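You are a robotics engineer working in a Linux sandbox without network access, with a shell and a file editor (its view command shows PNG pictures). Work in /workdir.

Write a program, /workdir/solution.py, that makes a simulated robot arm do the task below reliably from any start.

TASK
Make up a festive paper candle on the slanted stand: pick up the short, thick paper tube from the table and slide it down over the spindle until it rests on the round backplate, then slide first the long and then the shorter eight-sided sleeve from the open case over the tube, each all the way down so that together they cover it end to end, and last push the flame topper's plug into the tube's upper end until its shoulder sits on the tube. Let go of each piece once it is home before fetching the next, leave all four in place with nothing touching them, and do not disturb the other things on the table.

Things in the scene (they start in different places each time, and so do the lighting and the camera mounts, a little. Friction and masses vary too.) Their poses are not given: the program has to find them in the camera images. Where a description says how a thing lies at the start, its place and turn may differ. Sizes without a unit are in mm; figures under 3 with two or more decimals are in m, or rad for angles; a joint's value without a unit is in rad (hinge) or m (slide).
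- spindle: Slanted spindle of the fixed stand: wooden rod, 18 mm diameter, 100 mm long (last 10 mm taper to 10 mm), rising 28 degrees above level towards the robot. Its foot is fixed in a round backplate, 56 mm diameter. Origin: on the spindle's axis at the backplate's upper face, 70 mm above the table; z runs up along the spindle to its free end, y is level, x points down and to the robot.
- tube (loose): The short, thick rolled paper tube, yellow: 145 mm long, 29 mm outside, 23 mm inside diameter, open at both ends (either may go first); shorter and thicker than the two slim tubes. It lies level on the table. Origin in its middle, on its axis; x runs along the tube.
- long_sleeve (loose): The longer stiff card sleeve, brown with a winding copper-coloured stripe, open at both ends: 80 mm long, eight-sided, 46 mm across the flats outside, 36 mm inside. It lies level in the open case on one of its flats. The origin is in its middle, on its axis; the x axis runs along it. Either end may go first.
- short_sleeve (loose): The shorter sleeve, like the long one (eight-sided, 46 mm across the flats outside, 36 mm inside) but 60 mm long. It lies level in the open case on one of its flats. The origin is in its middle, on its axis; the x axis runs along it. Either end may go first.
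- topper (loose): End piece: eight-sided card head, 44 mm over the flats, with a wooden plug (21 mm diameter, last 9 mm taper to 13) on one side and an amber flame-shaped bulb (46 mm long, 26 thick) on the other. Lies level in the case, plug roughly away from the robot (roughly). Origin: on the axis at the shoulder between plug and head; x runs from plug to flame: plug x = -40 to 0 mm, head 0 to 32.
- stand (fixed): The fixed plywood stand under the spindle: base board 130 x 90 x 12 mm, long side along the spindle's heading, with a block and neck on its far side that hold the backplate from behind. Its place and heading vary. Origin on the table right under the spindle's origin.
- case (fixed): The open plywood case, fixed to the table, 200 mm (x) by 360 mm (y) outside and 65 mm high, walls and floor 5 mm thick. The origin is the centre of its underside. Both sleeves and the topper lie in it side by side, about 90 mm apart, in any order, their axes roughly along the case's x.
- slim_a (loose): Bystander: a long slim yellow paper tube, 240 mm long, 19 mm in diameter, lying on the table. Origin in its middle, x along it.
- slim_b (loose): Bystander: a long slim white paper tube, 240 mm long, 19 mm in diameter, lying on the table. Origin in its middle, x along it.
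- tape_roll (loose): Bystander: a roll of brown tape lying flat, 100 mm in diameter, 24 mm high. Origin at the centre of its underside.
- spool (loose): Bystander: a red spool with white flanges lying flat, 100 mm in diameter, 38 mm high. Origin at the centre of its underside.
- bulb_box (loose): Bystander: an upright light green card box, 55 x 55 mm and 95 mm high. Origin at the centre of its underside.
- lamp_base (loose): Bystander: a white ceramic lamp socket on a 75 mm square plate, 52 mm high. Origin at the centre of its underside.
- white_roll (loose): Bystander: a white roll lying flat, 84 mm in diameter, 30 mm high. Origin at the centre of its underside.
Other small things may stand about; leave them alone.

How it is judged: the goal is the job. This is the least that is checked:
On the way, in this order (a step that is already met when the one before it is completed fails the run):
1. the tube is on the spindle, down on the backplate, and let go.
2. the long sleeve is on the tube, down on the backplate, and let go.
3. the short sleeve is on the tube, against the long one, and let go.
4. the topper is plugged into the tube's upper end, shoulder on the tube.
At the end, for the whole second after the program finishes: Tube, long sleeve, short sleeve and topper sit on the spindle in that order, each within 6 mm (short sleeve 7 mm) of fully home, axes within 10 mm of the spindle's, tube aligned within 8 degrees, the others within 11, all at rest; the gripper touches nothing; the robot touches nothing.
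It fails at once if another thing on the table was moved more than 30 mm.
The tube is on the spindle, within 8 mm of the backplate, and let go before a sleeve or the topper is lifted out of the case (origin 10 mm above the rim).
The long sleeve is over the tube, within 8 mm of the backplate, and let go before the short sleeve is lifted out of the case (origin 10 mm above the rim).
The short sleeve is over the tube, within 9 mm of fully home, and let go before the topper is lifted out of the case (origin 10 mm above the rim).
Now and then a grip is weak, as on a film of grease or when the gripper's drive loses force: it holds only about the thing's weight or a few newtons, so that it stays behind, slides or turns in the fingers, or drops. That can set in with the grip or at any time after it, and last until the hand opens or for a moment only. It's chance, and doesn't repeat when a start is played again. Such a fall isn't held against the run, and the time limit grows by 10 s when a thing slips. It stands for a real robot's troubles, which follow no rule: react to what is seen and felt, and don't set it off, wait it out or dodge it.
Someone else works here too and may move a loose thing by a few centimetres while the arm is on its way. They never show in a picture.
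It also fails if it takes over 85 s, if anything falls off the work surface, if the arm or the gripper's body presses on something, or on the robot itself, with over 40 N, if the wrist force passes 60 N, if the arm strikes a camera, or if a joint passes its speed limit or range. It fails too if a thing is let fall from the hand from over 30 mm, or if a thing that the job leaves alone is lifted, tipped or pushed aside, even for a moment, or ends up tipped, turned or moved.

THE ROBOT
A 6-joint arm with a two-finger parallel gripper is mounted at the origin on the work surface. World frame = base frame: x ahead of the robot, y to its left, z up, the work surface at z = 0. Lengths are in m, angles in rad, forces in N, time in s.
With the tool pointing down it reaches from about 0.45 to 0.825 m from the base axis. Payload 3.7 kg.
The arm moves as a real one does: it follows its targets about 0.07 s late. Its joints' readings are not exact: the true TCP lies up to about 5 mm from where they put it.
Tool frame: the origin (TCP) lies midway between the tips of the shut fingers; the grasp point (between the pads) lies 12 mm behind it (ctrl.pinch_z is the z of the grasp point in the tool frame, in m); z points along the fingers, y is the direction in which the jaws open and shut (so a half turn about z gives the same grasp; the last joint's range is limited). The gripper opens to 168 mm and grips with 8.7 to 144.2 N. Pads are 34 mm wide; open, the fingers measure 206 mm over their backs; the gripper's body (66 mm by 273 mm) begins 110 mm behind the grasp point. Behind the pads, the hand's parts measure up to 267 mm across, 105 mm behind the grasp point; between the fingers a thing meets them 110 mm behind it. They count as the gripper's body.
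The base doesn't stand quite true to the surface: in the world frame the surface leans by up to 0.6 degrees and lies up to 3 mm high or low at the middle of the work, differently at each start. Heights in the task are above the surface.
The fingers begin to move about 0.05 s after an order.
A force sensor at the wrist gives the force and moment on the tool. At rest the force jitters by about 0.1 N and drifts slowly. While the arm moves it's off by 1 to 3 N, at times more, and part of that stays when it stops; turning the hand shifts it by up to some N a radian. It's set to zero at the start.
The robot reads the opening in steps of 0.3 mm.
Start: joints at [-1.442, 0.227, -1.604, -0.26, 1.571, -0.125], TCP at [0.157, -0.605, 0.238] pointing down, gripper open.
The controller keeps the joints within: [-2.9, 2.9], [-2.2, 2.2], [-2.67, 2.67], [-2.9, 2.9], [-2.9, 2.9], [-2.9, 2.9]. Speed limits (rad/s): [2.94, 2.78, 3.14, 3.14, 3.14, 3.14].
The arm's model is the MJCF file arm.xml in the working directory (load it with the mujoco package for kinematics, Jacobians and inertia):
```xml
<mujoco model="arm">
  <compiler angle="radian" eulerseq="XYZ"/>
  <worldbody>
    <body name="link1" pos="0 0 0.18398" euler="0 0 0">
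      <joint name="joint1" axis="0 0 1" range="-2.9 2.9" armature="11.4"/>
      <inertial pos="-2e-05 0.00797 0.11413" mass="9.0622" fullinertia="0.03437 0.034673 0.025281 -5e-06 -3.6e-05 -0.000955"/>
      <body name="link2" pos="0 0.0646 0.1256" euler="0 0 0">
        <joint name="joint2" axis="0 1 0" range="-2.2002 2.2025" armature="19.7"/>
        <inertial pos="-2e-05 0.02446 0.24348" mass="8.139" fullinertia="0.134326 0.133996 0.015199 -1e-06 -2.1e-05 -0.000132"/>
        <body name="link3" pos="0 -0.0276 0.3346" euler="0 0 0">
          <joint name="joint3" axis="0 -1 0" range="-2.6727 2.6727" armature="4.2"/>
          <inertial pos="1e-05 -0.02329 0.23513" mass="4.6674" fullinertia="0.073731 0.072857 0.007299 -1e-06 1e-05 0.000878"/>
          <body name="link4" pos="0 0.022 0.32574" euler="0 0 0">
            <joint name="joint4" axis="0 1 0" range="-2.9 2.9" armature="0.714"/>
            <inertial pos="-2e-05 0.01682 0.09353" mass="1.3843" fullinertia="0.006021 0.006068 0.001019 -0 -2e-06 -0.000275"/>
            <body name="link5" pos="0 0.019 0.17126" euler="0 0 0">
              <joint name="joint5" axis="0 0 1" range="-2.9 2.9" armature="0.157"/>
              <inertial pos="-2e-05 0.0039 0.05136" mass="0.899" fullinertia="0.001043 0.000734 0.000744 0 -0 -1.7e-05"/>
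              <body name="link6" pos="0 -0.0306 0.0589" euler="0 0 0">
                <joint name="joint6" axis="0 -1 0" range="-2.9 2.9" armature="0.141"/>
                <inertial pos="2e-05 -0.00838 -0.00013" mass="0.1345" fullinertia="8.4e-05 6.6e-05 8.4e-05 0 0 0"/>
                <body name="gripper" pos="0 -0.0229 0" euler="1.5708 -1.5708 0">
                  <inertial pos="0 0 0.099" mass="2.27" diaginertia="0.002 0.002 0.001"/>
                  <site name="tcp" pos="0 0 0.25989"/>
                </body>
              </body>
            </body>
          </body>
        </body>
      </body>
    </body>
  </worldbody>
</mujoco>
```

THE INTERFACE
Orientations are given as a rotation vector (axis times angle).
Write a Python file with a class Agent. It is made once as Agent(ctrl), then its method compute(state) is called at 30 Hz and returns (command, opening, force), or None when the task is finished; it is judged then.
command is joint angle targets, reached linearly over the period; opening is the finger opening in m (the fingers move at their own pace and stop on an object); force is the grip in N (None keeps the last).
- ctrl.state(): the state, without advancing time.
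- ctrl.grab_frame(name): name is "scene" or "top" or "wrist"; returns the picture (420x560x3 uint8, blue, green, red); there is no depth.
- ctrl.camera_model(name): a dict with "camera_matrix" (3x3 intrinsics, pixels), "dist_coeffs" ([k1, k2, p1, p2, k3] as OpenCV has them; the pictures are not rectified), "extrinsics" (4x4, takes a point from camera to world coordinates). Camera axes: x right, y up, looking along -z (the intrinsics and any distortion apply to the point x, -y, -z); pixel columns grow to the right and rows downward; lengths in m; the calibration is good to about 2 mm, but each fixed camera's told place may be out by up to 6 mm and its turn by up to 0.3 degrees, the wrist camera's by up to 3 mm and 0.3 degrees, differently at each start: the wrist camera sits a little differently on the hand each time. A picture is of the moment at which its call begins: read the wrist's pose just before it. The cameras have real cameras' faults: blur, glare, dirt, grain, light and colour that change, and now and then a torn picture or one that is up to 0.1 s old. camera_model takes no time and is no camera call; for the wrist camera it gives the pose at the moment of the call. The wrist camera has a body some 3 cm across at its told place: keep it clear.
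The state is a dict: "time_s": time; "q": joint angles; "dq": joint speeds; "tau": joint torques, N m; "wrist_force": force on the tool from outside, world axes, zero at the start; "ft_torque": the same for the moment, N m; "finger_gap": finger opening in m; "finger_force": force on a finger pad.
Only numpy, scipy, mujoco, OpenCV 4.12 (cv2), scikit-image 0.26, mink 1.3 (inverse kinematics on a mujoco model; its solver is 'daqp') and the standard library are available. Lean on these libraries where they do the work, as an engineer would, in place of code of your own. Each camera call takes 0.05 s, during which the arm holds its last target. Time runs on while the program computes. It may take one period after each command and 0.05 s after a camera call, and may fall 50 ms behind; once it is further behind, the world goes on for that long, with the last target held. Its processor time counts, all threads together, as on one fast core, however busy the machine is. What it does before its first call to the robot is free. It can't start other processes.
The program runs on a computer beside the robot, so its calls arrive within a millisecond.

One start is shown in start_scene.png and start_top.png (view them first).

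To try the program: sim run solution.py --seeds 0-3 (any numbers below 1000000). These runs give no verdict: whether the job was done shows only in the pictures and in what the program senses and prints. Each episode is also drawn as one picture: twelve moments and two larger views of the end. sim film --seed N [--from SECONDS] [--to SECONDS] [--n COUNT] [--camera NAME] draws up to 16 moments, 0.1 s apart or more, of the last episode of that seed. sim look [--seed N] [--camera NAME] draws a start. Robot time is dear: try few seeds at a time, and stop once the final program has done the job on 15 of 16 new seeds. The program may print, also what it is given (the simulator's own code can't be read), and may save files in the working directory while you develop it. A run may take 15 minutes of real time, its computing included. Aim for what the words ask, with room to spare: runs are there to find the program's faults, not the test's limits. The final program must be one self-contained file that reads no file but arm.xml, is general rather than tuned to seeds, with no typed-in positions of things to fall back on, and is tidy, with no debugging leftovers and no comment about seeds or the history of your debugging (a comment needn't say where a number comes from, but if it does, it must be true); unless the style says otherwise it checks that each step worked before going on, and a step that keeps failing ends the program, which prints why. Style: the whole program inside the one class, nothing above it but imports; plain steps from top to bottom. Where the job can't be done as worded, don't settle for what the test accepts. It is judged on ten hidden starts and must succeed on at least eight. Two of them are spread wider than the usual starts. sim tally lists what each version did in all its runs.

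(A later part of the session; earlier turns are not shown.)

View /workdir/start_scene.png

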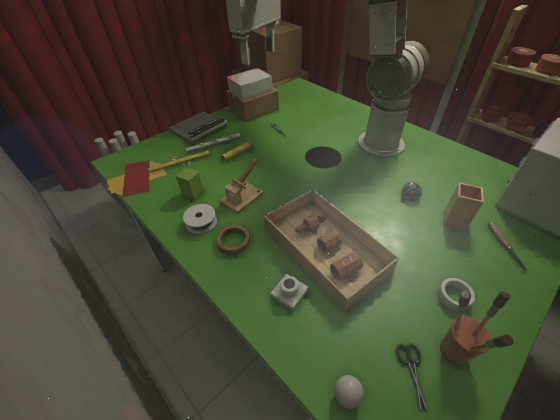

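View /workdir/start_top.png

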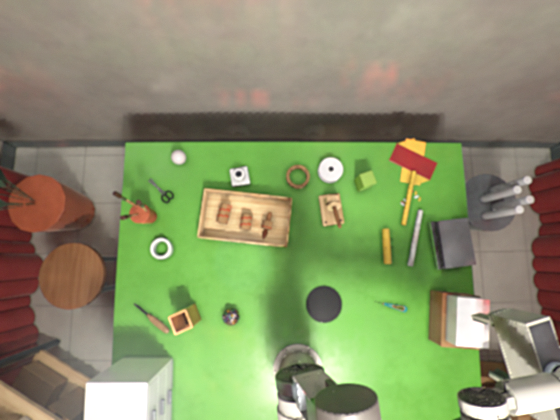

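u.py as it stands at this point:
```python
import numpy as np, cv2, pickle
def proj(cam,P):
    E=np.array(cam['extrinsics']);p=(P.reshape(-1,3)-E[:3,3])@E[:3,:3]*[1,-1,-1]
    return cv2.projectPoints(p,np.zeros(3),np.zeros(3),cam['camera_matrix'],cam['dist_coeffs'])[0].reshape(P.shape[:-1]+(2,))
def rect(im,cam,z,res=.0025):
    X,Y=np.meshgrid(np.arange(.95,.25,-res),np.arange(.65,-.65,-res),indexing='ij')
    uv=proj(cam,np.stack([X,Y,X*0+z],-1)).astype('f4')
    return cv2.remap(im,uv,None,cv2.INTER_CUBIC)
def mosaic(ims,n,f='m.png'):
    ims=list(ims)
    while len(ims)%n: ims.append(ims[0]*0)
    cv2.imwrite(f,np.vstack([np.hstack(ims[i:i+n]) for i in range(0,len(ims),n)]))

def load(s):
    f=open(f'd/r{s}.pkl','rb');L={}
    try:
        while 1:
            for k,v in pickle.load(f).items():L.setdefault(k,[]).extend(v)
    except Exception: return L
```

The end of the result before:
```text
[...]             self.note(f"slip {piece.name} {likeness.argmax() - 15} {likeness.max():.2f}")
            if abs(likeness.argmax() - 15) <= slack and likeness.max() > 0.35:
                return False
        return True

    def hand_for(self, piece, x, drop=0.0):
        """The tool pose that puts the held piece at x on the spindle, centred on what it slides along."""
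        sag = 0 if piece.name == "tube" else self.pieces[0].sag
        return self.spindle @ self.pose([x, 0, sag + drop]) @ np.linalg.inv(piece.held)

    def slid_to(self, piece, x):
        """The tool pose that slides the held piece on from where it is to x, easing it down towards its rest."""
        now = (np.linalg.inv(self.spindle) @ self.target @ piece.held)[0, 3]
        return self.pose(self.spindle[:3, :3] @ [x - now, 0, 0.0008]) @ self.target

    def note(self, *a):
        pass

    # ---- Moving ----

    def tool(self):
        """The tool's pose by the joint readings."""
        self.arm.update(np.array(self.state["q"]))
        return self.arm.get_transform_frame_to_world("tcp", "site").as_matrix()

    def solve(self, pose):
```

```bash
cd /workdir; python - <<'E'
from u import *
import re
o=[]
for s in range(2,26):
    L=load(s);f=[f for f in L['fits'] if f[0]=='tube'];i=f[1][5][-1]+1
    im=cv2.resize(L['views'][i]['raw'][:350,50:450],None,fx=.68,fy=.68);cv2.putText(im,str(s),(5,15),0,.5,(0,255,255));o.append(im)
    print(s,[(f[0][:3],round(float(f[4]),2)) for f in L['fits'][:6]],[n[11:22] for n in L['notes'] if re.search('cand (stand|tube)',n)][:3],[n[12:] for n in L['notes'] if 'again' in n][:4])
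mosaic(o,6)
E
sed -n '400,$p' solution.py
```

View /workdir/m.png

```text
2 [('sta', 0.95), ('spi', 0.97), ('?', 0.78), ('spi', 0.88), ('tub', 0.98), ('tub', 0.81)] ['stand 1.66 ', 'tube 1.85 l'] ['1.37 1.37', '1.35 1.35', '1.35 1.36', '1.43 1.43']
3 [('sta', 0.89), ('spi', 0.43), ('?', 0.79), ('spi', 0.93), ('tub', 0.99), ('tub', 0.98)] ['stand 1.59 ', 'tube 1.82 l'] ['1.42 1.42', '1.15 1.15', '1.19 1.19', '1.16 1.16']
4 [('sta', 0.92), ('spi', 0.97), ('?', 0.78), ('spi', 0.79), ('tub', 0.98), ('tub', 0.99)] ['stand 1.66 ', 'tube 1.89 l'] ['1.41 1.41', '1.52 1.52', '1.50 1.50', '1.51 1.51']
5 [('sta', 0.91), ('spi', 0.96), ('?', 0.82), ('spi', 0.78), ('tub', 0.97), ('tub', 0.99)] ['stand 1.71 ', 'tube 1.84 l'] ['1.38 1.38', '0.97 0.97', '1.23 1.23', '1.23 1.23']
6 [('sta', 0.93), ('spi', 0.92), ('?', 0.78), ('spi', 0.89), ('tub', 0.97), ('tub', 0.95)] ['stand 1.69 ', 'tube 1.87 l'] ['1.46 1.46', '0.74 0.74', '0.84 0.84', '1.12 1.12']
7 [('sta', 0.91), ('spi', 0.82), ('?', 0.8), ('spi', 0.87), ('tub', 0.99), ('tub', 0.98)] ['stand 1.49 ', 'tube 1.88 l'] ['1.43 1.43', '0.72 0.72', '0.67 0.68', '0.95 0.95']
8 [('sta', 0.92), ('spi', 0.96), ('?', 0.76), ('spi', 0.66), ('tub', 0.99), ('tub', 0.99)] ['stand 1.66 ', 'tube 1.90 l', 'tube 1.91 l'] ['1.43 1.43', '1.44 1.44', '1.44 1.44', '1.52 1.52']
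9 [('sta', 0.91), ('spi', 0.96), ('?', 0.78), ('spi', 0.95), ('tub', 0.98), ('tub', 0.99)] ['stand 1.64 ', 'tube 1.64 l'] ['1.47 1.47', '1.45 1.45', '1.48 1.48', '1.48 1.47']
10 [('sta', 0.91), ('spi', 0.97), ('?', 0.77), ('spi', 0.69), ('tub', 0.98), ('tub', 0.99)] ['stand 1.72 ', 'tube 1.83 l'] ['1.41 1.41', '1.37 1.37', '1.47 1.46', '1.45 1.44']
11 [('sta', 0.94), ('spi', 0.97), ('?', 0.77), ('spi', 0.77), ('tub', 0.97), ('tub', 0.99)] ['stand 1.67 ', 'tube 1.89 l'] ['1.50 1.50', '1.38 1.38', '1.50 1.50', '1.41 1.41']
12 [('sta', 0.94), ('spi', 0.97), ('?', 0.76), ('spi', 0.66), ('tub', 0.98), ('tub', 0.91)] ['stand 1.71 ', 'tube 1.76 l', 'tube 1.76 l'] ['1.35 1.35', '1.33 1.33', '1.56 1.56', '1.64 1.64']
13 [('sta', 0.91), ('spi', 0.97), ('?', 0.8), ('spi', 0.86), ('tub', 0.98), ('tub', 0.97)] ['stand 1.64 ', 'tube 1.55 l'] ['1.44 1.44', '1.16 1.17']
14 [('sta', 0.96), ('spi', 0.89), ('?', 0.83), ('spi', 0.89), ('tub', 0.99), ('tub', 0.91)] ['stand 1.72 ', 'tube 1.76 l'] ['1.38 1.38', '1.30 1.30', '1.90 1.90', '1.31 1.31']
15 [('sta', 0.92), ('spi', 0.97), ('?', 0.77), ('spi', 0.92), ('tub', 0.97), ('tub', 0.97)] ['stand 1.54 ', 'tube 1.90 l'] ['1.46 1.46', '1.22 1.21']
16 [('sta', 0.93), ('spi', 0.96), ('?', 0.77), ('spi', 0.73), ('tub', 0.98), ('tub', 0.97)] ['stand 1.72 ', 'tube 1.88 l'] ['1.44 1.44', '1.40 1.39', '0.97 0.97', '1.43 1.43']
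17 [('sta', 0.93), ('spi', 0.96), ('?', 0.8), ('spi', 0.89), ('tub', 0.99), ('tub', 0.97)] ['stand 1.69 ', 'tube 1.91 l'] ['1.45 1.45', '1.19 1.19', '1.87 1.87', '1.23 1.23']
18 [('sta', 0.91), ('spi', 0.78), ('?', 0.7), ('spi', 0.87), ('tub', 0.99), ('tub', 0.64)] ['stand 1.63 ', 'tube 1.74 l'] ['1.36 1.36', '0.82 0.82', '0.73 0.73', '1.07 1.07']
19 [('sta', 0.93), ('spi', 0.94), ('?', 0.79), ('spi', 0.88), ('tub', 0.96), ('tub', 0.97)] ['stand 1.63 ', 'tube 1.72 l'] ['1.33 1.33', '1.43 1.42', '1.47 1.47']
20 [('sta', 0.91), ('spi', 0.96), ('?', 0.73), ('spi', 0.59), ('tub', 0.99), ('tub', 0.98)] ['stand 1.70 ', 'tube 1.88 l'] ['1.87 1.87', '1.27 1.27', '1.40 1.40', '1.26 1.26']
21 [('sta', 0.91), ('spi', 0.91), ('?', 0.76), ('spi', 0.92), ('tub', 0.97), ('tub', 0.97)] ['stand 1.64 ', 'tube 1.72 l'] ['1.34 1.34', '1.53 1.53', '1.52 1.52', '1.54 1.54']
22 [('sta', 0.94), ('spi', 0.5), ('?', 0.77), ('spi', 0.96), ('tub', 0.98), ('tub', 0.97)] ['stand 1.69 ', 'tube 1.83 l', 'tube 1.91 l'] ['1.38 1.38', '1.48 1.48', '1.27 1.27', '1.40 1.40']
23 [('sta', 0.92), ('spi', 0.8), ('?', 0.76), ('spi', 0.98), ('tub', 0.99), ('tub', 0.97)] ['stand 1.66 ', 'tube 1.83 l'] ['1.39 1.39', '1.47 1.47', '1.90 1.90', '1.52 1.52']
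24 [('sta', 0.9), ('spi', 0.96), ('?', 0.8), ('spi', 0.68), ('tub', 0.98), ('tub', 0.97)] ['stand 1.70 ', 'tube 1.89 l'] ['1.37 1.37', '1.59 1.59', '1.56 1.52', '1.87 1.87']
25 [('sta', 0.93), ('spi', 0.75), ('?', 0.76), ('spi', 0.89), ('tub', 0.98), ('tub', 0.97)] ['stand 1.68 ', 'tube 1.86 l'] ['1.40 1.40', '1.16 1.15', '1.86 1.86', '1.21 1.20']
    def solve(self, pose):
        """Joint angles for a tool pose, or None if it is out of reach."""
        self.arm.update(self.joints)
        self.tcp_task.set_target(mink.SE3.from_matrix(pose))
        for _ in range(50):
            step = mink.solve_ik(self.arm, [self.tcp_task], 1.0, "daqp", damping=1e-6, limits=self.limits)
            self.arm.integrate_inplace(step, 0.3 / max(0.3, abs(step).max()))
            if abs(step).max() < 1e-3:
                break
        return self.arm.q if np.linalg.norm(self.tcp_task.compute_error(self.arm)) < 0.002 else None

    def in_easy_reach(self, pose):
        """Whether the arm gets there with the elbow still bent and the wrist clear of the base."""
        joints = self.solve(pose)
        wrist = self.arm.data.body("link4").xpos
        return joints is not None and joints[2] < -0.45 and (wrist[2] > 0.4 or np.linalg.norm(wrist[:2]) > 0.175)

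    def joints_for(self, pose):
        joints = self.solve(pose)
        if joints is None:
            raise RuntimeError(f"the point {pose[:3, 3].round(2).tolist()} is out of reach")
        return joints

    def command(self, pose):
        """The command for a tool pose. Leading the two heavy joints by their acceleration stops them ringing."""
        if self.carried and self.state["finger_gap"] < self.carried.span - 0.008:
            self.carried.place, self.carried = self.tool(), None
            raise self.Mishap("fell out of the fingers")
        self.target, self.joints = pose, self.joints_for(pose)
        self.recent.append(self.joints)
        lead = (self.recent[0] - 2 * self.recent[2] + self.recent[4]) * [0.4, 0.4, 0, 0, 0, 0]
        return self.joints + lead, self.opening, self.force

    def wait(self, seconds):
        for _ in range(round(seconds / self.PERIOD)):
            yield self.command(self.target)

    def follow(self, goal, shares, guard):
        """Go straight to the goal, by the given share of the way in each period.

        A guarded move gives way to side forces, and stops and returns True at `guard` newtons from ahead.
        """
        start, rest_force = self.target[:3, 3].copy(), np.array(self.state["wrist_force"])
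        way = goal[:3, 3] - start
        ahead = way / max(np.linalg.norm(way), 1e-9)
        turns = Slerp([0, 1], Rotation.from_matrix([self.target[:3, :3], goal[:3, :3]]))(np.clip(shares, 0, 1))
        for share, turn in zip(shares, turns.as_rotvec()):
            yield self.command(self.pose(start + share * way, turn))
            if guard:
                force = self.state["wrist_force"] - rest_force
                if -force @ ahead > guard:
                    return True
                sideways = force - (force @ ahead) * ahead
                start += 2e-5 * (sideways - np.clip(sideways, -4, 4))
        return False

    def move(self, goal, guard=None, haste=1.0):
        """A smooth move from rest to rest."""
        distance = np.linalg.norm((goal - self.target)[:3, 3])
        swing = abs(self.joints_for(goal) - self.joints).max()
        seconds = max(0.2 + 1.7 * np.sqrt(distance), 1.1 * np.sqrt(swing), swing) / haste
        t = np.linspace(0, 1, round(seconds / self.PERIOD) + 1)[1:]
        return (yield from self.follow(goal, t ** 3 * (10 - 15 * t + 6 * t ** 2), guard))

    def push(self, goal, speed, guard):
        """A slow, even move that ends on contact."""
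        periods = int(np.linalg.norm((goal - self.target)[:3, 3]) / speed / self.PERIOD) + 1
        return (yield from self.follow(goal, np.arange(1, periods + 1) / periods, guard))

    def rise(self, extra=0.0):
        """Go straight up until the hand is clear of everything."""
        if self.target[2, 3] < self.TRAVEL_HEIGHT + extra - 0.005:
            yield from self.move(self.raised(self.target, self.TRAVEL_HEIGHT + extra))

    # ---- Seeing ----

    def look(self):
        """A wrist picture, once the hand has stood still for as long as a picture may be old."""
        places = []
        while len(places) < 4 or len(places) < 20 and np.ptp(places[-4:], axis=0).max() > 0.0004:
            yield self.command(self.target)
            places.append(self.tool()[:3, 3])
        return self.picture("wrist")

    def picture(self, name, frames=3):
        """The median of some frames, with the camera's model and a mask of what the hand hides."""
        self.state = self.ctrl.state()
        model = self.ctrl.camera_model(name)
        image = np.median([self.ctrl.grab_frame(name) for _ in range(frames)], axis=0)
        image = cv2.GaussianBlur(np.float32(image), (0, 0), 0.8)
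        view = SimpleNamespace(image=image, model=model, camera=np.array(model["extrinsics"]), tool=self.tool(),
                               gap=self.state["finger_gap"], hidden=np.zeros(image.shape[:2], np.uint8))
        if name == "wrist":
            view.camera = view.tool @ self.camera_fix @ np.linalg.inv(view.tool) @ view.camera
            hand = self.fingers(view.gap) + [self.box(0.068, 0.2, 0.02) + [0, 0.015, -0.131]]
            hand += [self.box(0.04, 0.07, 0.02) + [0, side * (view.gap / 2 + 0.045), -0.105] for side in (-1, 1)]
            view.hidden = cv2.dilate(self.silhouette(hand, view.tool, view), np.ones((7, 7), np.uint8))
        return view

    def calibrate_camera(self, views):
        """Correct the wrist camera's place on the hand by where the fingers show in its pictures."""
        told = np.linalg.inv(views[0].tool) @ views[0].camera
        knuckles = np.zeros_like(views[0].hidden)
        knuckles[int(self.project(np.array([[0.017, 0, -0.08]]), views[0].tool, views[0])[0, 1]):] = 1
        own = [SimpleNamespace(image=v.image, model=v.model, camera=told, hidden=knuckles) for v in views]
        seen, support = self.match(self.fingers(views[-1].gap), np.eye(4), own, [3, 3, 3, 0, 0, 0.3], reach=9)
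        if support < 0.4:
            raise RuntimeError("the fingers do not show in the wrist camera")
        self.camera_fix = np.linalg.inv(seen) @ self.camera_fix
        for view in views:
            view.camera = view.tool @ np.linalg.inv(seen) @ told

    def measure_case(self, view):
        """Refine the case's pose. Its long rim gives the height of what lies in it better than the pieces do."""
        case, _ = self.match(self.shapes["case"], self.case, [view], [10, 10, 0, 0, 0, 4], reach=20)
        case, support = self.match(self.shapes["case"], case, [view], [4, 4, 4, 0.2, 0.2, 1], reach=8)
        if support > 0.6:
            self.case = self.upright(case)

    def survey(self, name, views):
        """The likeliest poses of a thing anywhere within the arm's reach."""
        guesses = self.search(name, views, [0.55, 0], [0.3, 0.6], 0.008 if name == "case" else 0.005)
        return [guess.pose for guess in guesses if np.linalg.norm(guess.pose[:2, 3]) < 0.85]

    def without_candle(self, view, piece):
        """The view with the stand and the candle masked, so that neither is taken for the piece."""
        view.hidden |= cv2.dilate(self.silhouette(self.candle(piece), np.eye(4), view), np.ones((7, 7), np.uint8))
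        return view

    def detect(self, names, view, near, radius):
        """The best sighting of one of the named shapes within `radius` of the pose `near`, or None."""
        rivals = {"long sleeve": ["short sleeve", "topper"], "short sleeve": ["topper"]}.get(names[0], [])
        sightings = []
        for name in names:
            for rough in self.search(name, [view], near[:2, 3], radius, 0.004):
                boxed = self.in_case(rough.pose[:3, 3])
                own, *others = (self.search(shape, [view], rough.pose[:2, 3], 0.03, 0.002)[0]
                                for shape in [name] + (rivals if boxed else []))
                lead = own.score - max([other.score for other in others], default=own.score - 0.2)
                self.note(f"cand {name} {own.score:.2f} lead {lead:.2f}", own.pose[:3, 3])
                if lead < -0.1 or own.score < (1.25 if name == "tube" else 0.6 if boxed else 0.9):
                    continue
                own.pose, support = self.match_lying(name, own.pose, [view])
                if support > 0.35:
                    sightings.append((own.score + lead + support, own))
                    if own.score > 1.3 and lead > 0.15:
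                        break
        return max(sightings, key=lambda sighting: sighting[0], default=(0, None))[1]

    def search(self, name, views, centre, radius, cell):
        """The likeliest poses of a lying thing, best first, by matching its shape to maps of the table."""
        shape = self.shapes[name]
        centre = self.resting_place(shape, centre)
        half = int((1.15 * np.linalg.norm(np.vstack(shape), axis=1).max() + 0.012) / cell)
        rows, columns = (np.arange(-n, n + 1) * cell for n in np.int32(np.ones(2) * radius / cell) + half)
        grid = centre + np.stack(np.meshgrid(rows, columns, [0], indexing="ij"), -1)[:, :, 0]
        maps = np.mean([self.table_map(name, view, grid) for view in views], axis=0, dtype=np.float32)

        yaws = np.radians(np.arange(-180, 180, 6) if name == "topper" else np.arange(-90, 90, 6))
        scores = np.array([cv2.matchTemplate(maps, self.template(shape, self.level(centre, yaw), views[0], cell, half),
                                             cv2.TM_CCORR) for yaw in yaws])
        guesses = []
        for i, j in peak_local_max(scores.max(0), round(0.035 / cell), -1, exclude_border=False, num_peaks=3):
            place = self.resting_place(shape, grid[i + half, j + half, :2])
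            best = scores[:, i, j].argmax()
            guesses.append(SimpleNamespace(name=name, pose=self.level(place, yaws[best]), score=scores[best, i, j]))
            self.note(f"guess{cell}", name, place, np.degrees(yaws[best]) / 1000, scores[best, i, j])
        return guesses

    @staticmethod
    def template(shape, pose, view, cell, half):
        """Weights for a table map that respond to the shape: its area against its rim, and its outline."""
        eye = view.camera[:3, 3] - pose[:3, 3]
        area = np.zeros((6 * half + 3,) * 2, np.uint8)
        for solid in shape:
            rays = solid @ pose[:3, :3].T - eye
            cast = (eye - rays * eye[2] / rays[:, 2:])[:, 1::-1]
            cv2.fillConvexPoly(area, cv2.convexHull(np.int32(3 * (cast / cell + half) + 1.5)), 1)
        area = cv2.resize(np.float32(area), (2 * half + 1,) * 2, interpolation=cv2.INTER_AREA)
        rim = cv2.dilate(area, cv2.getStructuringElement(cv2.MORPH_ELLIPSE, (2 * round(0.012 / cell) + 1,) * 2)) - area
        du, dv = cv2.Scharr(area, -1, 1, 0), cv2.Scharr(area, -1, 0, 1)
        outline = (du + 1j * dv) ** 2
        # The ends tell things of different lengths apart, so they get a share of their own.
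        along = np.tensordot(pose[:2, 0], np.mgrid[-half:half + 1, -half:half + 1] * cell, 1)
        ends = abs(along) > np.vstack(shape)[:, 0].max() - cell
        rim, outline = (0.7 * part / abs(part).sum() + 0.3 * ends * part / abs(part[ends]).sum() for part in (rim, outline))
        return np.float32(np.dstack([area / area.sum() - rim, outline.real, outline.imag]))

    def resting_place(self, shape, spot):
        """Where the origin of a shape is when it lies at the spot, on the table or on the floor of the case."""
        floor = self.case[2, 3] - 0.0275 if self.in_case(np.r_[spot, 0]) else self.table_height
        return np.r_[spot, floor + np.vstack(shape)[:, 2].max()]

    def in_case(self, points, margin=0.0):
        if self.case is None:
            return np.zeros(points.shape[:-1], bool)
        local = (points - self.case[:3, 3]) @ self.case[:3, :2]
        return np.all(abs(local) - margin < [0.1, 0.18], axis=-1)

    def table_map(self, name, view, grid):
        """For each grid point: how well it has the thing's colour, and the direction of any edge (doubled).

        On the table the colour is any warm colour; in the case it is anything redder than the plywood.
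        """
        pixels = self.project(grid.reshape(-1, 3), np.eye(4), view).reshape(*grid.shape[:2], 2)
        shown = self.sample(1 - view.hidden, pixels) > 0
        image = np.maximum(self.sample(view.image, pixels), 0) + 8
        blue, green, red = cv2.split(image)
        not_green = np.clip(((red - green) / (np.ptp(image, axis=2) + 6) + 0.35) / 0.4, 0, 1)
        not_grey = np.clip(((red - blue) / red - 0.08) / 0.15, 0, 1)
        colour = not_green * not_grey
        case, floor = self.in_case(grid, 0.015), self.in_case(grid, -0.02) & shown
        colour[case] = 0
        if floor.any() and name not in ("tube", "stand"):
            redness = self.redness(image - 8)
            colour[case] = np.tanh(np.maximum(redness - np.percentile(redness[floor], 40), 0) / 0.1)[case]
        tones = cv2.GaussianBlur(np.log(cv2.merge([red / green, (green / blue) ** 0.5, green ** 0.25])), (0, 0), 0.6)
        edge = ((cv2.Scharr(tones, -1, 1, 0) + 1j * cv2.Scharr(tones, -1, 0, 1)) ** 2).sum(2) / 32 ** 2
        edge *= cv2.erode(np.uint8(shown), None) / (abs(edge) + 0.012 ** 2)
        return np.dstack([np.where(shown, colour, 0.3), edge.real, edge.imag])

    def match_lying(self, name, guess, views):
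        """Fit a thing that lies level. Only the tube and the stand are long enough to show their own height."""
        height_doubt = 2.5 if name in ("tube", "stand") else 0
        return self.match(self.shapes[name], guess, views, [4, 4, height_doubt, 0, 0, 4], reach=4.5)

    def match(self, shape, guess, views, doubt, reach=7):
        """Fit a shape's outline to the edges in the views, up to `reach` pixels from the guess.

        `doubt` is how far the guess may be out along its axes (mm) and about them (degrees).
        Returns the pose and its support: the share of the visible outline that lies on an edge,
        counted for the upright and the level stretches apart, whichever is lower.
        """
        basis = np.diag(np.r_[np.array(doubt[:3]) / 1000, np.radians(doubt[3:])])[np.nonzero(doubt)]

        def moved(x):
            return guess @ self.pose(*np.split(x @ basis, 2))

        def misses(x):
            pose = moved(x)
            return np.concatenate([((self.project(f.points, pose, view) - f.pixels) * f.normals).sum(1)
                                   for view, f in zip(views, found)])

        x = np.zeros(len(basis))
        for window in (reach, 0.7 * reach, 3.5, 3):
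            found = [self.edges(shape, moved(x), view, window) for view in views]
            weights, soft = np.concatenate([f.clarity for f in found]), window / 3
            x = least_squares(lambda x: np.r_[0.6 * weights * soft * np.arctan(misses(x) / soft), x], x,
                              method="lm", xtol=0.01, ftol=0.01).x
        found = [self.edges(shape, moved(x), view, 6) for view in views]
        hits = np.concatenate([f.clarity for f in found]) * (abs(misses(x)) < 1.5)
        facing = np.vstack([f.normals[f.shown] for f in found]) ** 2
        return moved(x), min(hits[np.concatenate([f.shown for f in found])] @ facing / (facing.sum(0) + 0.5))

    def edges(self, shape, pose, view, window):
        """Points along the outline with their normals, the nearest edge across each, and how clear it is."""
        points, normals = [], []
        for solid in shape:
            pixels = self.project(solid, pose, view)
            ring = cv2.convexHull(np.float32(pixels), returnPoints=False).ravel()
            ring = np.r_[ring, ring[0]]
            sides = np.diff(pixels[ring], axis=0)
            lengths = np.linalg.norm(sides, axis=1)
            marks = np.r_[0, np.cumsum(lengths)]
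            along = np.arange(1, marks[-1], 3)
            side = np.searchsorted(marks, along) - 1
            points.append(np.column_stack([np.interp(along, marks, column) for column in solid[ring].T]))
            normals.append(sides[side, ::-1] * [1, -1] / lengths[side, None])
        points, normals = np.vstack(points), np.vstack(normals)
        pixels = self.project(points, pose, view)
        free = 1 - (view.hidden | self.silhouette(shape, pose, view))
        shown = self.sample(free, (pixels + 2.5 * normals)[None])[0] > 0

        offsets = np.arange(-round(4 * window), round(4 * window) + 1) / 4
        across = pixels[:, None] + offsets[:, None] * normals[:, None]
        tangents = normals[:, None, ::-1] * [1, -1]
        inner, outer = (np.mean([self.sample(view.image, across + step * normals[:, None] + t * tangents)
                                 for t in (-1.2, 0, 1.2)], axis=0) + 10 for step in (-0.8, 0.8))
        # A change of hue counts for more than one of brightness, which may be a shadow.
        tone = (inner + outer).mean(1, keepdims=True)
        brightness = np.linalg.norm(tone, axis=2)
        hue_change = np.linalg.norm(np.cross(outer - inner, tone), axis=2) / brightness
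        strength = np.hypot(hue_change, 0.2 * np.linalg.norm(outer - inner, axis=2)) / brightness
        peaks = np.zeros_like(strength)
        peaks[:, 1:-1] = strength[:, 1:-1] * (strength[:, 1:-1] >= np.maximum(strength[:, :-2], strength[:, 2:]))
        peaks *= np.exp(-0.5 * (offsets / window) ** 2)
        return SimpleNamespace(points=points, normals=normals, pixels=pixels + offsets[peaks.argmax(1), None] * normals,
                               shown=shown, clarity=shown * np.clip(peaks.max(1) / 0.006, 0, 1))

    def silhouette(self, shape, pose, view):
        mask = np.zeros_like(view.hidden)
        for solid in shape:
            cv2.fillConvexPoly(mask, cv2.convexHull(np.int32(16 * self.project(solid, pose, view))), 1, shift=4)
        return mask

    @staticmethod
    def project(points, pose, view):
        """Pixels of points given in the frame `pose`."""
        to_camera = np.linalg.inv(view.camera) @ pose
        rays = (points @ to_camera[:3, :3].T + to_camera[:3, 3]) * [1, -1, -1]
        rays = np.clip(rays / np.maximum(rays[:, 2:], 1e-3), [-1.5, -1.5, 1], 1.5)
        return cv2.projectPoints(rays, np.zeros(3), np.zeros(3), np.array(view.model["camera_matrix"]),
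                                 np.array(view.model["dist_coeffs"]))[0][:, 0]

    @staticmethod
    def redness(image):
        blue, green, red = cv2.split(np.log(image + 8))
        return red - green - 0.6 * (green - blue)

    @staticmethod
    def yellowness(image):
        blue, green, red = cv2.split(image)
        return np.minimum(red, green) - blue

    @staticmethod
    def sample(image, pixels):
        return cv2.remap(image, np.float32(pixels), None, cv2.INTER_CUBIC)

    # ---- Geometry ----

    @staticmethod
    def pose(place=(0, 0, 0), turn=(0, 0, 0)):
        pose = np.eye(4)
        pose[:3, :3], pose[:3, 3] = cv2.Rodrigues(np.array(turn, float))[0], place
        return pose

    def level(self, place, yaw):
        """A pose with z straight down."""
        return self.pose(place, [0, 0, yaw]) @ np.diag([1, -1, -1, 1])

    def upright(self, pose):
        return self.level(pose[:3, 3], np.arctan2(pose[1, 0], pose[0, 0]))

    def backed(self, pose, height):
        """The tool pose drawn back along the fingers to the given height."""
        return pose @ self.pose([0, 0, (height - pose[2, 3]) / pose[2, 2]])

    def raised(self, pose, height):
        return self.pose([0, 0, height - pose[2, 3]]) @ pose

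    def lookout(self, place, height):
        """A tool pose within reach from which the wrist camera sees the place."""
        spot = place[:2, 3] - [0.04, 0]
        spot *= np.clip(np.linalg.norm(spot), 0.36, 0.72) / np.linalg.norm(spot)
        return self.level([*spot, height], 0.0)

    @staticmethod
    def placed(points, pose):
        return points @ pose[:3, :3].T + pose[:3, 3]

    @staticmethod
    def lathe(profile, sides=32):
        """A solid around the x axis from (x, width across the flats) pairs."""
        angles = (np.arange(sides) + 0.5) * 2 * np.pi / sides
        ring = np.c_[np.cos(angles), np.sin(angles)] / (2 * np.cos(np.pi / sides))
        return np.vstack([np.c_[np.full(sides, x), width * ring] for x, width in profile])

    @staticmethod
    def box(*size):
        return (np.array(list(np.ndindex(2, 2, 2))) - 0.5) * size

    @staticmethod
    def fingers(gap):
        """Both fingers in the tool frame."""
        section = [(0, -0.002), (0.0185, -0.002), (0.0205, -0.097), (0, -0.062), (0.009, -0.097)]
        return [np.array([[x, side * (gap / 2 + y), z] for x in (-0.016, 0.017) for y, z in section])
                for side in (-1, 1)]
```

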